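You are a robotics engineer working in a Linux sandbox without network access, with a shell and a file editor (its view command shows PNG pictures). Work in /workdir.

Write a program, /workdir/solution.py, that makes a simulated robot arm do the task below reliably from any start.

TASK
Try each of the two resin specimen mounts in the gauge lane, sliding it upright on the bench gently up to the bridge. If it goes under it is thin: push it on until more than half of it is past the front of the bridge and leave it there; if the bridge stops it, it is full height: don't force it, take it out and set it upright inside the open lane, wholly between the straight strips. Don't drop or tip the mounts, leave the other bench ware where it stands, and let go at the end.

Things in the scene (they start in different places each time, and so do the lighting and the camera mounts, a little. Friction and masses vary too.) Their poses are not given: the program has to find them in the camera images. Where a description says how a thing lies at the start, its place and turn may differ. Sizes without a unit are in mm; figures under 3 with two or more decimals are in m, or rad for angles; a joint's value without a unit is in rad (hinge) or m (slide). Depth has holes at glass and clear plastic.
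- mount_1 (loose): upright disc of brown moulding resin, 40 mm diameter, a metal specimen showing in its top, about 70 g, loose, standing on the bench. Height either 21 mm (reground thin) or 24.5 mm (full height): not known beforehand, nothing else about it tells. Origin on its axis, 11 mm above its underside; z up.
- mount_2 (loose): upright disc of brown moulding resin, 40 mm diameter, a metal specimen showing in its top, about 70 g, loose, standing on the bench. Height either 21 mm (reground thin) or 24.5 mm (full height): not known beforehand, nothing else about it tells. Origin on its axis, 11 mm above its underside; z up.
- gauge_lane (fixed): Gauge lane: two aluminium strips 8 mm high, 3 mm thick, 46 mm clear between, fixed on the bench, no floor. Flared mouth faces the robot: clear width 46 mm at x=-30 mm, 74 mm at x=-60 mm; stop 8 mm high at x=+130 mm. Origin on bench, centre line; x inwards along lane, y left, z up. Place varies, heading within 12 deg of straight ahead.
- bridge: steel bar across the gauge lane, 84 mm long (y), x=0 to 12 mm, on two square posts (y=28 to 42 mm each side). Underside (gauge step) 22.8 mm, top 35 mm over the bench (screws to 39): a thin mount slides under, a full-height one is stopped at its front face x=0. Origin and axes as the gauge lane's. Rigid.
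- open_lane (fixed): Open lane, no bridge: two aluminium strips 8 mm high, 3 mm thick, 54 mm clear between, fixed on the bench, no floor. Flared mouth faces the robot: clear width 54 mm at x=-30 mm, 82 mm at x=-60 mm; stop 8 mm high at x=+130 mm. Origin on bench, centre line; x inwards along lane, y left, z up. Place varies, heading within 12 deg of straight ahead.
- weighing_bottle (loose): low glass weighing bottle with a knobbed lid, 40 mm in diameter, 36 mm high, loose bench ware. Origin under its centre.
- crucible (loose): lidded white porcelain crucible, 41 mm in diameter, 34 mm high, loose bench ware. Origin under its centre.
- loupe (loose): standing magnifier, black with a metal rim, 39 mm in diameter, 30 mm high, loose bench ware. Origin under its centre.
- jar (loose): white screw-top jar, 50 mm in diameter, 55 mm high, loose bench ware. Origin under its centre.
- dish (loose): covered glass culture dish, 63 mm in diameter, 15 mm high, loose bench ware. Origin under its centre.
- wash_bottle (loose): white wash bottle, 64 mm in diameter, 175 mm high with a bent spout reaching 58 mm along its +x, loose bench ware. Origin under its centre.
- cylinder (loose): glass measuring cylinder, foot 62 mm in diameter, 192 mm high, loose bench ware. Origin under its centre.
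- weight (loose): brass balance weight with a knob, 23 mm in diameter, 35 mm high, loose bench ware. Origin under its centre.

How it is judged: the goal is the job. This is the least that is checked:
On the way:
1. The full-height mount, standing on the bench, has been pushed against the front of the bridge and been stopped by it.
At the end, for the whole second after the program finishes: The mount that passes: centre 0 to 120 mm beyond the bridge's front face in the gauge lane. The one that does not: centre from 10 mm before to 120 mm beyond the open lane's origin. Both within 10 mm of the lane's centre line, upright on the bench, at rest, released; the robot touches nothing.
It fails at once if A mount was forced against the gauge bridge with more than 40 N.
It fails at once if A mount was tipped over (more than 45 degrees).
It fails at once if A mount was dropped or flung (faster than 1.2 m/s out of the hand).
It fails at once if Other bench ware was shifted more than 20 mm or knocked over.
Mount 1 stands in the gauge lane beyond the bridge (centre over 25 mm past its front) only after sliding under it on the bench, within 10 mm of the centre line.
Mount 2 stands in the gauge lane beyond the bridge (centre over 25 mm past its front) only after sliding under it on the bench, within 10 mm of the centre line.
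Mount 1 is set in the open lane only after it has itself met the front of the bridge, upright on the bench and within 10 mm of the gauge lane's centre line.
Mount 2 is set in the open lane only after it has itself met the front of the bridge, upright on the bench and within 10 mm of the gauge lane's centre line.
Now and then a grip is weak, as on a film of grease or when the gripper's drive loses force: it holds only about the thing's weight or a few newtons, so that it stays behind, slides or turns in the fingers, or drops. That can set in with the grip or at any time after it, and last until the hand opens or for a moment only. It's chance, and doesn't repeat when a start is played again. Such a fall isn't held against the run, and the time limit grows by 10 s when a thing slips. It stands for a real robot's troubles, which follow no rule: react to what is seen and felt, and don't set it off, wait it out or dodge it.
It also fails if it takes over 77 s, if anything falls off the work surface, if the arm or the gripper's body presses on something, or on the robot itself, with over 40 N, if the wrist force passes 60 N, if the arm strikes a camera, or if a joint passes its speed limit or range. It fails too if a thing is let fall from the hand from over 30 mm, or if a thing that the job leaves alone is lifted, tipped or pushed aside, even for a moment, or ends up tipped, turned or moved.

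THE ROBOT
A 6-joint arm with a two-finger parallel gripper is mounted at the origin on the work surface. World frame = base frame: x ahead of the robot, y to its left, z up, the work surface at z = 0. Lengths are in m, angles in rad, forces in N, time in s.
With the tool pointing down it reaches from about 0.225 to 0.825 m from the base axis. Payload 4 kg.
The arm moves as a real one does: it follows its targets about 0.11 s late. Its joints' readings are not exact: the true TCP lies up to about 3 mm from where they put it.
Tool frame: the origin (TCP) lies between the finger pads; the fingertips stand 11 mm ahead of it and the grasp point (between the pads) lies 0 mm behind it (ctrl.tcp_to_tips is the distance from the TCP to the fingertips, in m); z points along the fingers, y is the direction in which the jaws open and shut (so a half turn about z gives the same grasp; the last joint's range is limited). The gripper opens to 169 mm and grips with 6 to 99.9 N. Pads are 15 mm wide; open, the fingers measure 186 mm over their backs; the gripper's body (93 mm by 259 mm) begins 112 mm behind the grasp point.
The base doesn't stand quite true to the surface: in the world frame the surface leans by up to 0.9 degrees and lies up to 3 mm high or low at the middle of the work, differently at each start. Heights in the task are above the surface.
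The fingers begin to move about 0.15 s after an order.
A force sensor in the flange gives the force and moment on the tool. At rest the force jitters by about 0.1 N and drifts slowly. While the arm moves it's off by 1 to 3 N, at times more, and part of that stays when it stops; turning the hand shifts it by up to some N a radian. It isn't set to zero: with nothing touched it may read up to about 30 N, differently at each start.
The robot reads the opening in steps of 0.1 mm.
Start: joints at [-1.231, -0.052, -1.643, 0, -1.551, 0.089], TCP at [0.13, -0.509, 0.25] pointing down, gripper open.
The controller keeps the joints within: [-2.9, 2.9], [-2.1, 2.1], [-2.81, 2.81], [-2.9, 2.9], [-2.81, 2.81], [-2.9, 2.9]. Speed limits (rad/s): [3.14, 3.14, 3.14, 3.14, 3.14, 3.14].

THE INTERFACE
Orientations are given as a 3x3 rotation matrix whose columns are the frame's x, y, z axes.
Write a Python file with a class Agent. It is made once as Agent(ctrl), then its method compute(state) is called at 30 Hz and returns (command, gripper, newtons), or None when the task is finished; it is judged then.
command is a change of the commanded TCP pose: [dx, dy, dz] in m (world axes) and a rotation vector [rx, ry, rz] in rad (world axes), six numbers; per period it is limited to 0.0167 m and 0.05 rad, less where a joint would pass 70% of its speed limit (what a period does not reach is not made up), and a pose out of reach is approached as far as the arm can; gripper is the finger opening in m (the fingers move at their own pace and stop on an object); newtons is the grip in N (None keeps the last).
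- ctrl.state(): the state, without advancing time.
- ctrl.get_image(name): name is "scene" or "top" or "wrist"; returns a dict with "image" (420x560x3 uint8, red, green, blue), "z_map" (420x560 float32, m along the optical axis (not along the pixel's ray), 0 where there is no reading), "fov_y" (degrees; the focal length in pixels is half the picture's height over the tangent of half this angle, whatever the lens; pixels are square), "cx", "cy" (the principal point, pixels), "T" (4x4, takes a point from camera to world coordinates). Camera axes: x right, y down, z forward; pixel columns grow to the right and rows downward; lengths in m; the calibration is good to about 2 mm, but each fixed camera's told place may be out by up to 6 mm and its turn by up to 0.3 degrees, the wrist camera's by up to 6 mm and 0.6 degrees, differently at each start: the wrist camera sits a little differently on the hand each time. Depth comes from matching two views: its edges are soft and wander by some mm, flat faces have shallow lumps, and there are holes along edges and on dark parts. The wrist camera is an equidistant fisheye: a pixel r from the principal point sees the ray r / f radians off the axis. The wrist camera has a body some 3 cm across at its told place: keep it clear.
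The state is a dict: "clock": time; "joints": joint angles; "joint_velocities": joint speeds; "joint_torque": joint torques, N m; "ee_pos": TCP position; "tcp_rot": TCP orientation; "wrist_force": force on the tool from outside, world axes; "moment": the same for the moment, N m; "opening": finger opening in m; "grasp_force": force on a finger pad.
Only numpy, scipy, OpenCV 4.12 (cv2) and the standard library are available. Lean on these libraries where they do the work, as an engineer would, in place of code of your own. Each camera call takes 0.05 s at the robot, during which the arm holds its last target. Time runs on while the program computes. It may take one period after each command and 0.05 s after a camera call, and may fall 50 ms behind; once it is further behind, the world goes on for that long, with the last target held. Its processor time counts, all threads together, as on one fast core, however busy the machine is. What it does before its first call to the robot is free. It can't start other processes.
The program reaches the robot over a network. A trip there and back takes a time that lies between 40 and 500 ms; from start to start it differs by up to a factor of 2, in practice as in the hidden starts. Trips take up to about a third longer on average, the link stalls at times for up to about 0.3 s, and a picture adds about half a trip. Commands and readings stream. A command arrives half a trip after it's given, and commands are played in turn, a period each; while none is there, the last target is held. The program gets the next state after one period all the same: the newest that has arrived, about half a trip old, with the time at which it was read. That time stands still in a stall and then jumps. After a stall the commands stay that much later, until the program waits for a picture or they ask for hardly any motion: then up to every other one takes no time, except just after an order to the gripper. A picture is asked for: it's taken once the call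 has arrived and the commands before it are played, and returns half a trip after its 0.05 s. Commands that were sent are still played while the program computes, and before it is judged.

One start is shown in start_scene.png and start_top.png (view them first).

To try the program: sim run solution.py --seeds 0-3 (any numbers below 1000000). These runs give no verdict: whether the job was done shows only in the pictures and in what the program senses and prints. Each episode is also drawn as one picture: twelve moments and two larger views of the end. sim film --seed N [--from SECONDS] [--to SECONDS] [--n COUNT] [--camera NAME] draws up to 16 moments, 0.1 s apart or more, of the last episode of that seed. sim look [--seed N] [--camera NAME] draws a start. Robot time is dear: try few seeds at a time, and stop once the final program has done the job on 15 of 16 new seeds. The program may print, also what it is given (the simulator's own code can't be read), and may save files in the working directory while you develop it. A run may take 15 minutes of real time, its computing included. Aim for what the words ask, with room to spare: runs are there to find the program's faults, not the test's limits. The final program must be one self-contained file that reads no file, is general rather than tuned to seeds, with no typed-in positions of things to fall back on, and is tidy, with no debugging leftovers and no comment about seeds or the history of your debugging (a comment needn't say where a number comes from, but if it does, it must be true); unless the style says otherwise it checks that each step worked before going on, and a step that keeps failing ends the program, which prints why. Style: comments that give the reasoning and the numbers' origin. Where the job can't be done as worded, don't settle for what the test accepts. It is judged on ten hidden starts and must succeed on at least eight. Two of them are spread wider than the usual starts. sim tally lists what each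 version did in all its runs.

View /workdir/start_scene.png

View /workdir/start_top.png

```bash
cd /workdir; ls -la; sim --help; sim run --help; sim look --help; sim film --help; nproc; python3 -V; python3 -c "import matplotlib"
```

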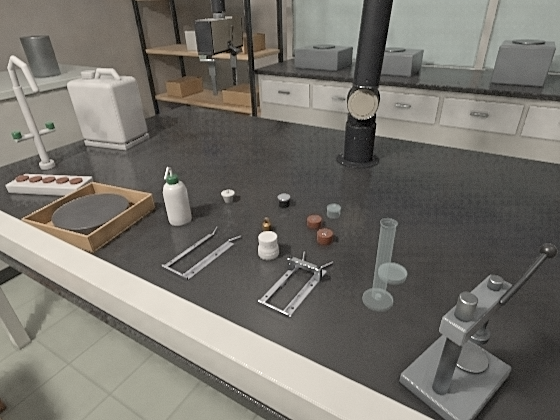

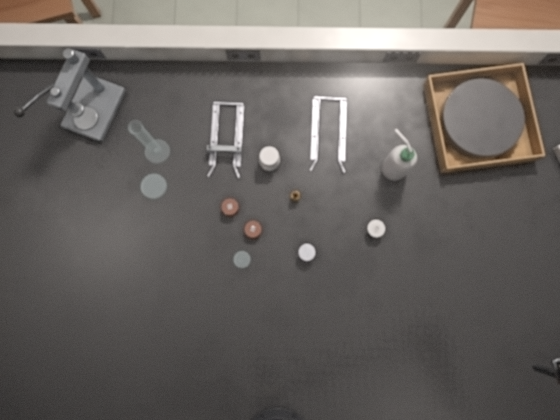

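```text
total 628
drwxr-xr-x  3 agent agent   4096 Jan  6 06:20 .
drwxr-xr-x 23 root  root    4096 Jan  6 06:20 ..
drwxr-xr-x  2 agent agent   4096 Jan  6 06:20 pics
-rw-r--r--  1 agent agent 353599 Jan  1  1970 start_scene.png
-rw-r--r--  1 agent agent 271385 Jan  1  1970 start_top.png
usage: sim [-h] {run,look,film,tally} ...

positional arguments:
  {run,look,film,tally}

options:
  -h, --help            show this help message and exit
usage: sim run [-h] [--seeds SEEDS] [--film] program

positional arguments:
  program

options:
  -h, --help     show this help message and exit
  --seeds SEEDS
  --film
usage: sim look [-h] [--seed SEED] [--camera CAMERA]

options:
  -h, --help       show this help message and exit
  --seed SEED
  --camera CAMERA
usage: sim film [-h] [--seed SEED] [--from START] [--to STOP] [--n N]
                [--camera CAMERA]

options:
  -h, --help       show this help message and exit
  --seed SEED
  --from START
  --to STOP
  --n N
  --camera CAMERA
4
Python 3.13.15
Traceback (most recent call last):
  File "<string>", line 1, in <module>
    import matplotlib
ModuleNotFoundError: No module named 'matplotlib'
```

```bash
cd /workdir; for s in 0 1 2 3 4 5; do sim look --seed $s --camera top; done; sim look --seed 0 --camera wrist; sim look --seed 0; ls -la pics
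```

```text
picture: /workdir/pics/look_1.png
picture: /workdir/pics/look_2.png
picture: /workdir/pics/look_3.png
picture: /workdir/pics/look_4.png
picture: /workdir/pics/look_5.png
picture: /workdir/pics/look_6.png
picture: /workdir/pics/look_7.png
picture: /workdir/pics/look_8.png
total 2216
drwxr-xr-x 2 agent agent   4096 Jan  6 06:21 .
drwxr-xr-x 3 agent agent   4096 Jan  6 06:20 ..
-rw-r--r-- 1 agent agent 272988 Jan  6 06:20 look_1.png
-rw-r--r-- 1 agent agent 271722 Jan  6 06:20 look_2.png
-rw-r--r-- 1 agent agent 270394 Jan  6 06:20 look_3.png
-rw-r--r-- 1 agent agent 275219 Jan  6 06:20 look_4.png
-rw-r--r-- 1 agent agent 265895 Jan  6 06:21 look_5.png
-rw-r--r-- 1 agent agent 271457 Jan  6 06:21 look_6.png
-rw-r--r-- 1 agent agent 271581 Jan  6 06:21 look_7.png
-rw-r--r-- 1 agent agent 341795 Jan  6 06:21 look_8.png
```

```bash
cd /workdir; python3 -c "
import cv2,numpy as np
im=[cv2.imread(f'pics/look_{i}.png') for i in range(1,9)]
print([i.shape for i in im])
cv2.imwrite('m.png',np.vstack([np.hstack(im[0:3]),np.hstack(im[3:6]),np.hstack(im[6:8]+[im[7]*0])]))"
```

View /workdir/m.png

```text
[(420, 560, 3), (420, 560, 3), (420, 560, 3), (420, 560, 3), (420, 560, 3), (420, 560, 3), (420, 560, 3), (420, 560, 3)]
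```

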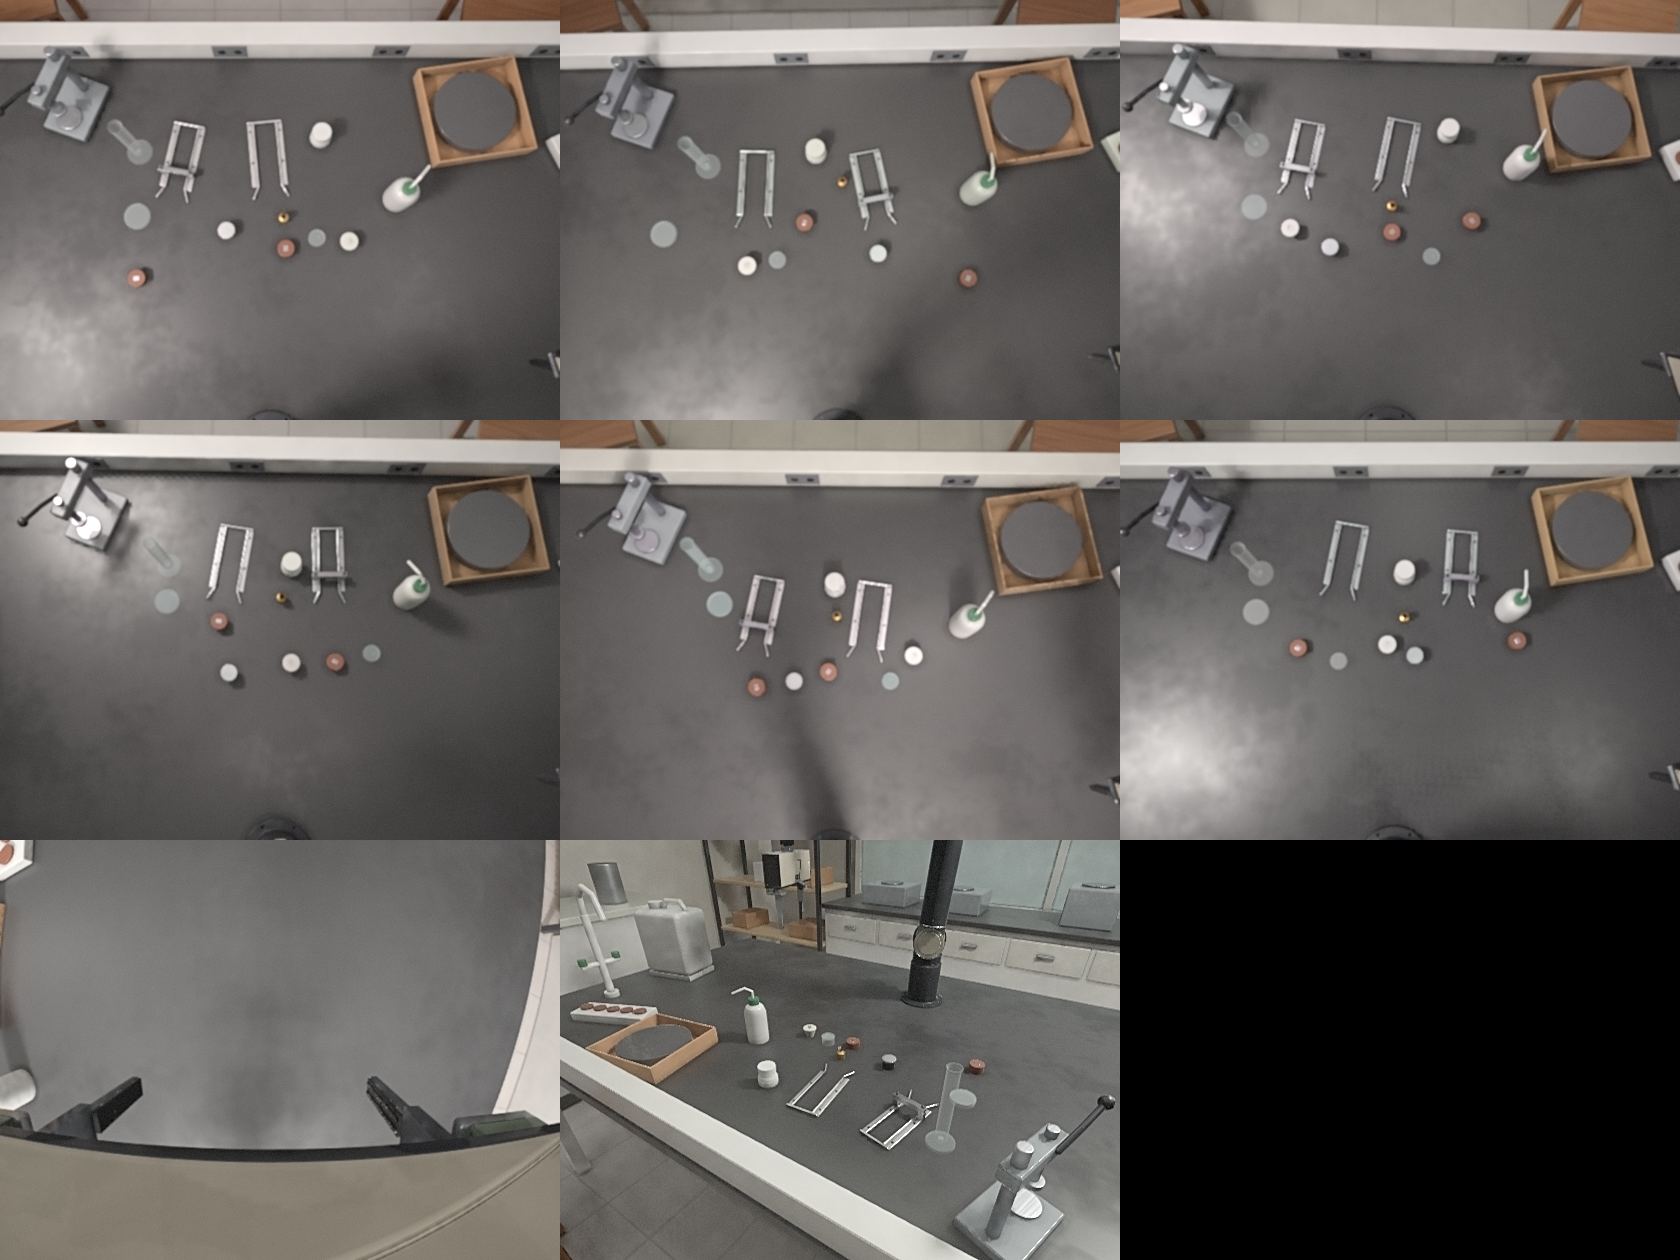

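```bash
cd /workdir; mkdir -p data; cat > grab.py <<'E'
import pickle,time,os,numpy as np
class Agent:
    def __init__(s,ctrl): s.c=ctrl
    def compute(s,st):
        d={'state':st}
        for n in('top','scene','wrist'):
            d[n]=s.c.get_image(n); print(n,s.c.state()['clock'])
        k=f"data/g_{time.time():.3f}.pkl"
        pickle.dump(d,open(k,'wb')); print(k,[a for a in dir(s.c) if a[0]!='_'])
        return None
E
time sim run grab.py --seeds 0-7; ls data pics
```

```text
seed 0: ran (1.79 s)
  peaks (forces smoothed over 0.04 s; joint_speed as a share of its limit): {'wrist_N': 0.02, 'joint_speed': 0.0}
  printed:
    top 0.125
    scene 0.2667
    wrist 0.45
    data/g_1799216561.747.pkl ['MotionError', 'get_image', 'state', 'tcp_to_tips']
seed 1: ran (1.72 s)
  peaks (forces smoothed over 0.04 s; joint_speed as a share of its limit): {'wrist_N': 0.02, 'joint_speed': 0.0}
  printed:
    top 0.1083
    scene 0.2417
    wrist 0.3917
    data/g_1799216561.973.pkl ['MotionError', 'get_image', 'state', 'tcp_to_tips']
seed 2: ran (1.84 s)
  peaks (forces smoothed over 0.04 s; joint_speed as a share of its limit): {'wrist_N': 0.04, 'joint_speed': 0.0}
  printed:
    top 0.2167
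    scene 0.3667
    wrist 0.5083
    data/g_1799216562.439.pkl ['MotionError', 'get_image', 'state', 'tcp_to_tips']
seed 3: ran (1.72 s)
  peaks (forces smoothed over 0.04 s; joint_speed as a share of its limit): {'wrist_N': 0.03, 'joint_speed': 0.0}
  printed:
    top 0.1083
    scene 0.2667
    wrist 0.4
    data/g_1799216562.242.pkl ['MotionError', 'get_image', 'state', 'tcp_to_tips']
seed 4: ran (1.91 s)
  peaks (forces smoothed over 0.04 s; joint_speed as a share of its limit): {'wrist_N': 0.02, 'joint_speed': 0.0}
  printed:
    top 0.1667
    scene 0.3583
    wrist 0.5583
    data/g_1799216567.259.pkl ['MotionError', 'get_image', 'state', 'tcp_to_tips']
seed 5: ran (2.04 s)
  peaks (forces smoothed over 0.04 s; joint_speed as a share of its limit): {'wrist_N': 0.02, 'joint_speed': 0.0}
  printed:
    top 0.1167
    scene 0.5083
    wrist 0.6917
    data/g_1799216568.892.pkl ['MotionError', 'get_image', 'state', 'tcp_to_tips']
seed 6: ran (1.73 s)
  peaks (forces smoothed over 0.04 s; joint_speed as a share of its limit): {'wrist_N': 0.02, 'joint_speed': 0.0}
  printed:
    top 0.1167
    scene 0.2667
    wrist 0.4083
    data/g_1799216569.509.pkl ['MotionError', 'get_image', 'state', 'tcp_to_tips']
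seed 7: ran (1.77 s)
  peaks (forces smoothed over 0.04 s; joint_speed as a share of its limit): {'wrist_N': 0.03, 'joint_speed': 0.0}
  printed:
    top 0.1167
    scene 0.275
    wrist 0.4417
    data/g_1799216569.970.pkl ['MotionError', 'get_image', 'state', 'tcp_to_tips']
8 run
data:
g_1799216561.747.pkl
g_1799216561.973.pkl
g_1799216562.242.pkl
g_1799216562.439.pkl
g_1799216567.259.pkl
g_1799216568.892.pkl
g_1799216569.509.pkl
g_1799216569.970.pkl

pics:
look_1.png
look_2.png
look_3.png
look_4.png
look_5.png
look_6.png
look_7.png
look_8.png

real	0m19.856s
user	0m0.031s
sys	0m0.016s
```

```bash
cd /workdir/data; i=0; for k in 561.747 561.973 562.439 562.242 567.259 568.892 569.509 569.970; do mv g_1799216$k.pkl s$i.pkl; i=$((i+1)); done; cd ..
cat > util.py <<'E'
import pickle,numpy as np,cv2
np.set_printoptions(precision=4,suppress=True,linewidth=160)
def load(n): return pickle.load(open(f'data/{n}.pkl','rb'))
def rays(im,fish):
    h,w=im['z_map'].shape; f=h/2/np.tan(np.radians(im['fov_y'])/2)
    u,v=np.meshgrid(np.arange(w)-im['cx'],np.arange(h)-im['cy'])
    if fish:
        r=np.hypot(u,v)+1e-9; k=np.tan(np.minimum(r/f,1.5))/r
    else: k=1/f
    return np.dstack([u*k,v*k,np.ones_like(u)])
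def cloud(im,fish):
    P=rays(im,fish)*im['z_map'][...,None]; T=np.array(im['T'])
    return P@T[:3,:3].T+T[:3,3]
def cm(z,lo,hi,valid=None):
    c=cv2.applyColorMap(np.uint8(np.clip((z-lo)/(hi-lo),0,1)*255),cv2.COLORMAP_TURBO)
    if valid is not None: c[~valid]=0
    return c
E
python3 -c "
from util import *
d=load('s5'); print(d['state'])
for n in('top','scene','wrist'):
  im=d[n]; print(n,{k:v for k,v in im.items() if k not in('image','z_map')})
st=d['state']; E=np.eye(4);E[:3,:3]=st['tcp_rot'];E[:3,3]=st['ee_pos']
for i in range(3):
  print(np.linalg.inv(E)@load(f's{i}')['wrist']['T'])
o=[]
for n in('top','scene','wrist'):
  im=d[n];P=cloud(im,n=='wrist')
  o.append(np.vstack([im['image'][...,::-1],cm(P[...,2],-.015,.05,im['z_map']>0),cm(P[...,2],-.015,.35,im['z_map']>0)]))
cv2.imwrite('m.png',np.hstack(o))
"
```

View /workdir/m.png

```text
{'clock': 0.0, 'joints': array([-1.2297, -0.0525, -1.6453,  0.0035, -1.5526,  0.0885]), 'joint_velocities': array([ 0.0011,  0.0038, -0.002 , -0.0032,  0.001 , -0.0004]), 'joint_torque': array([ -0.0996, -24.1526,  22.193 ,  -1.3291,   0.0488,   0.004 ]), 'ee_pos': array([ 0.1318, -0.5065,  0.2482]), 'tcp_rot': array([[ 0.2498, -0.9683,  0.002 ],
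       [-0.9683, -0.2498,  0.0047],
       [-0.0041, -0.0031, -1.    ]]), 'wrist_force': array([  2.1146, -10.9486,  -2.1468]), 'moment': array([-0.7433, -0.0742, -0.3591]), 'grasp_force': 0.0, 'opening': 0.16909200000000002}
top {'fov_y': 46.692662096686675, 'cx': 280.43124999885924, 'cy': 204.7007020029082, 'T': array([[-0.016 , -0.9853,  0.1703,  0.3433],
       [-0.9999,  0.0152, -0.0064, -0.0135],
       [ 0.0037, -0.1704, -0.9854,  1.1769],
       [ 0.    ,  0.    ,  0.    ,  1.    ]])}
scene {'fov_y': 59.7809622046921, 'cx': 283.6291187697237, 'cy': 214.9708655802428, 'T': array([[-0.5451,  0.4243, -0.723 ,  1.2634],
       [ 0.8378,  0.3076, -0.451 ,  0.4208],
       [ 0.031 , -0.8516, -0.5232,  0.5568],
       [ 0.    ,  0.    ,  0.    ,  1.    ]])}
wrist {'fov_y': 65.70646984690485, 'cx': 282.03645340880786, 'cy': 209.29930503635447, 'T': array([[-0.9681, -0.245 , -0.0526,  0.1265],
       [-0.2505,  0.9441,  0.2144, -0.5837],
       [-0.0029,  0.2207, -0.9753,  0.462 ],
       [ 0.    ,  0.    ,  0.    ,  1.    ]])}
[[ 0.0005 -0.9762 -0.2167  0.0725]
 [ 1.      0.0005  0.0003  0.0238]
 [-0.0002 -0.2167  0.9762 -0.2141]
 [ 0.      0.      0.      1.    ]]
[[-0.0011 -0.9761 -0.2171  0.0734]
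 [ 1.     -0.0011 -0.0001  0.0245]
 [-0.0001 -0.2171  0.9761 -0.214 ]
 [ 0.      0.      0.      1.    ]]
[[ 0.0011 -0.9762 -0.2167  0.0725]
 [ 1.      0.001   0.0005  0.0238]
 [-0.0002 -0.2167  0.9762 -0.2142]
 [ 0.      0.      0.      1.    ]]
```

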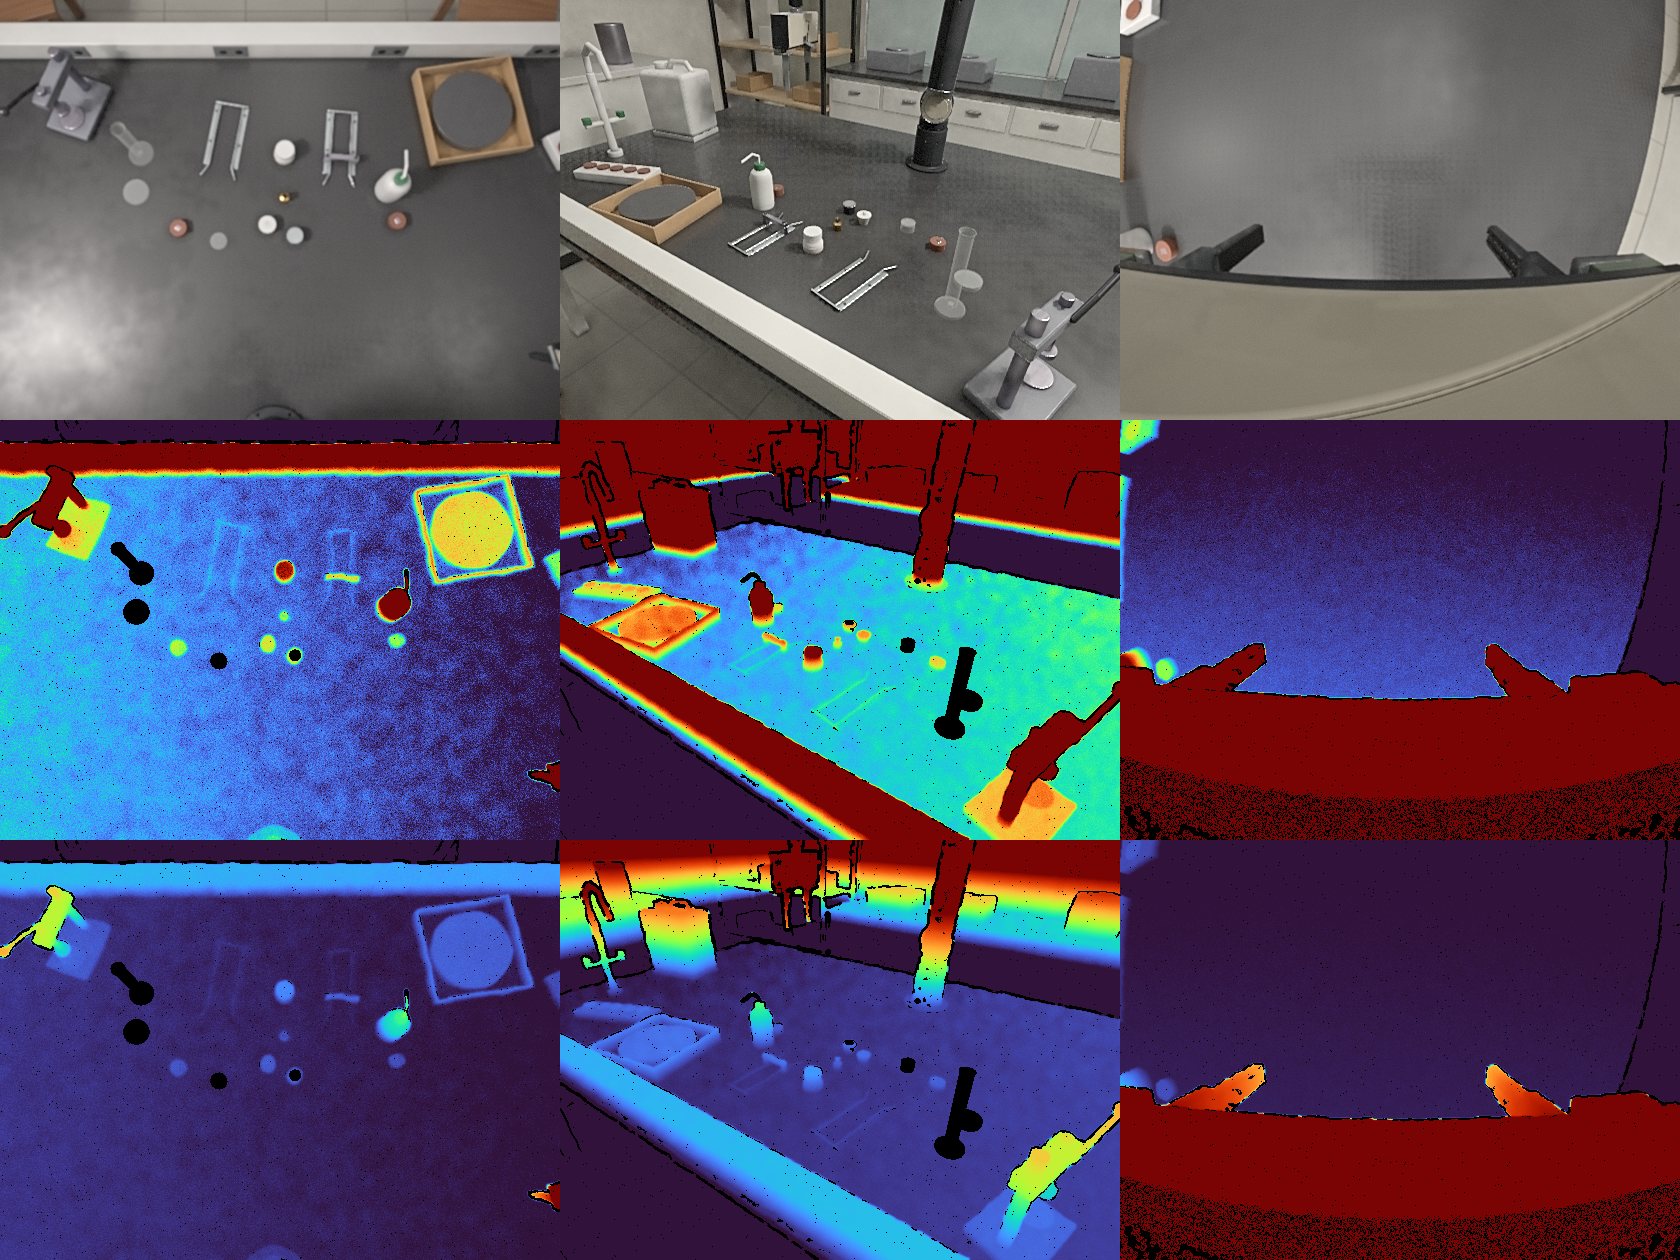

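```bash
cd /workdir; cat >> util.py <<'E'
def proj(im,P,fish):
    T=np.array(im['T']); C=(P-T[:3,3])@T[:3,:3]; f=210/np.tan(np.radians(im['fov_y'])/2)
    r=np.hypot(C[...,0],C[...,1])+1e-12
    k=np.arctan2(r,C[...,2])/r if fish else 1/C[...,2]
    return np.stack([im['cx']+f*k*C[...,0],im['cy']+f*k*C[...,1]],-1)
def ortho(im,fish,x0,x1,y0,y1,res,z):
    X,Y=np.meshgrid(np.arange(x1,x0,-res),np.arange(y1,y0,-res),indexing='ij')
    uv=proj(im,np.dstack([X,Y,X*0+z]),fish).astype('f4')
    return cv2.remap(im['image'][...,::-1].copy(),uv[...,0],uv[...,1],cv2.INTER_CUBIC)
E
python3 -c "
from util import *
o=[]
for i in range(8):
  a=ortho(load(f's{i}')['top'],0,.3,.8,-.45,.45,.001,.005)
  for x in range(0,500,100): a[x,::4]=(0,255,255)
  for y in range(50,900,100): a[::4,y]=(0,255,255)
  o.append(a)
cv2.imwrite('m.png',np.vstack([np.hstack(o[i:i+2]) for i in (0,2,4,6)]))
"
```

View /workdir/m.png

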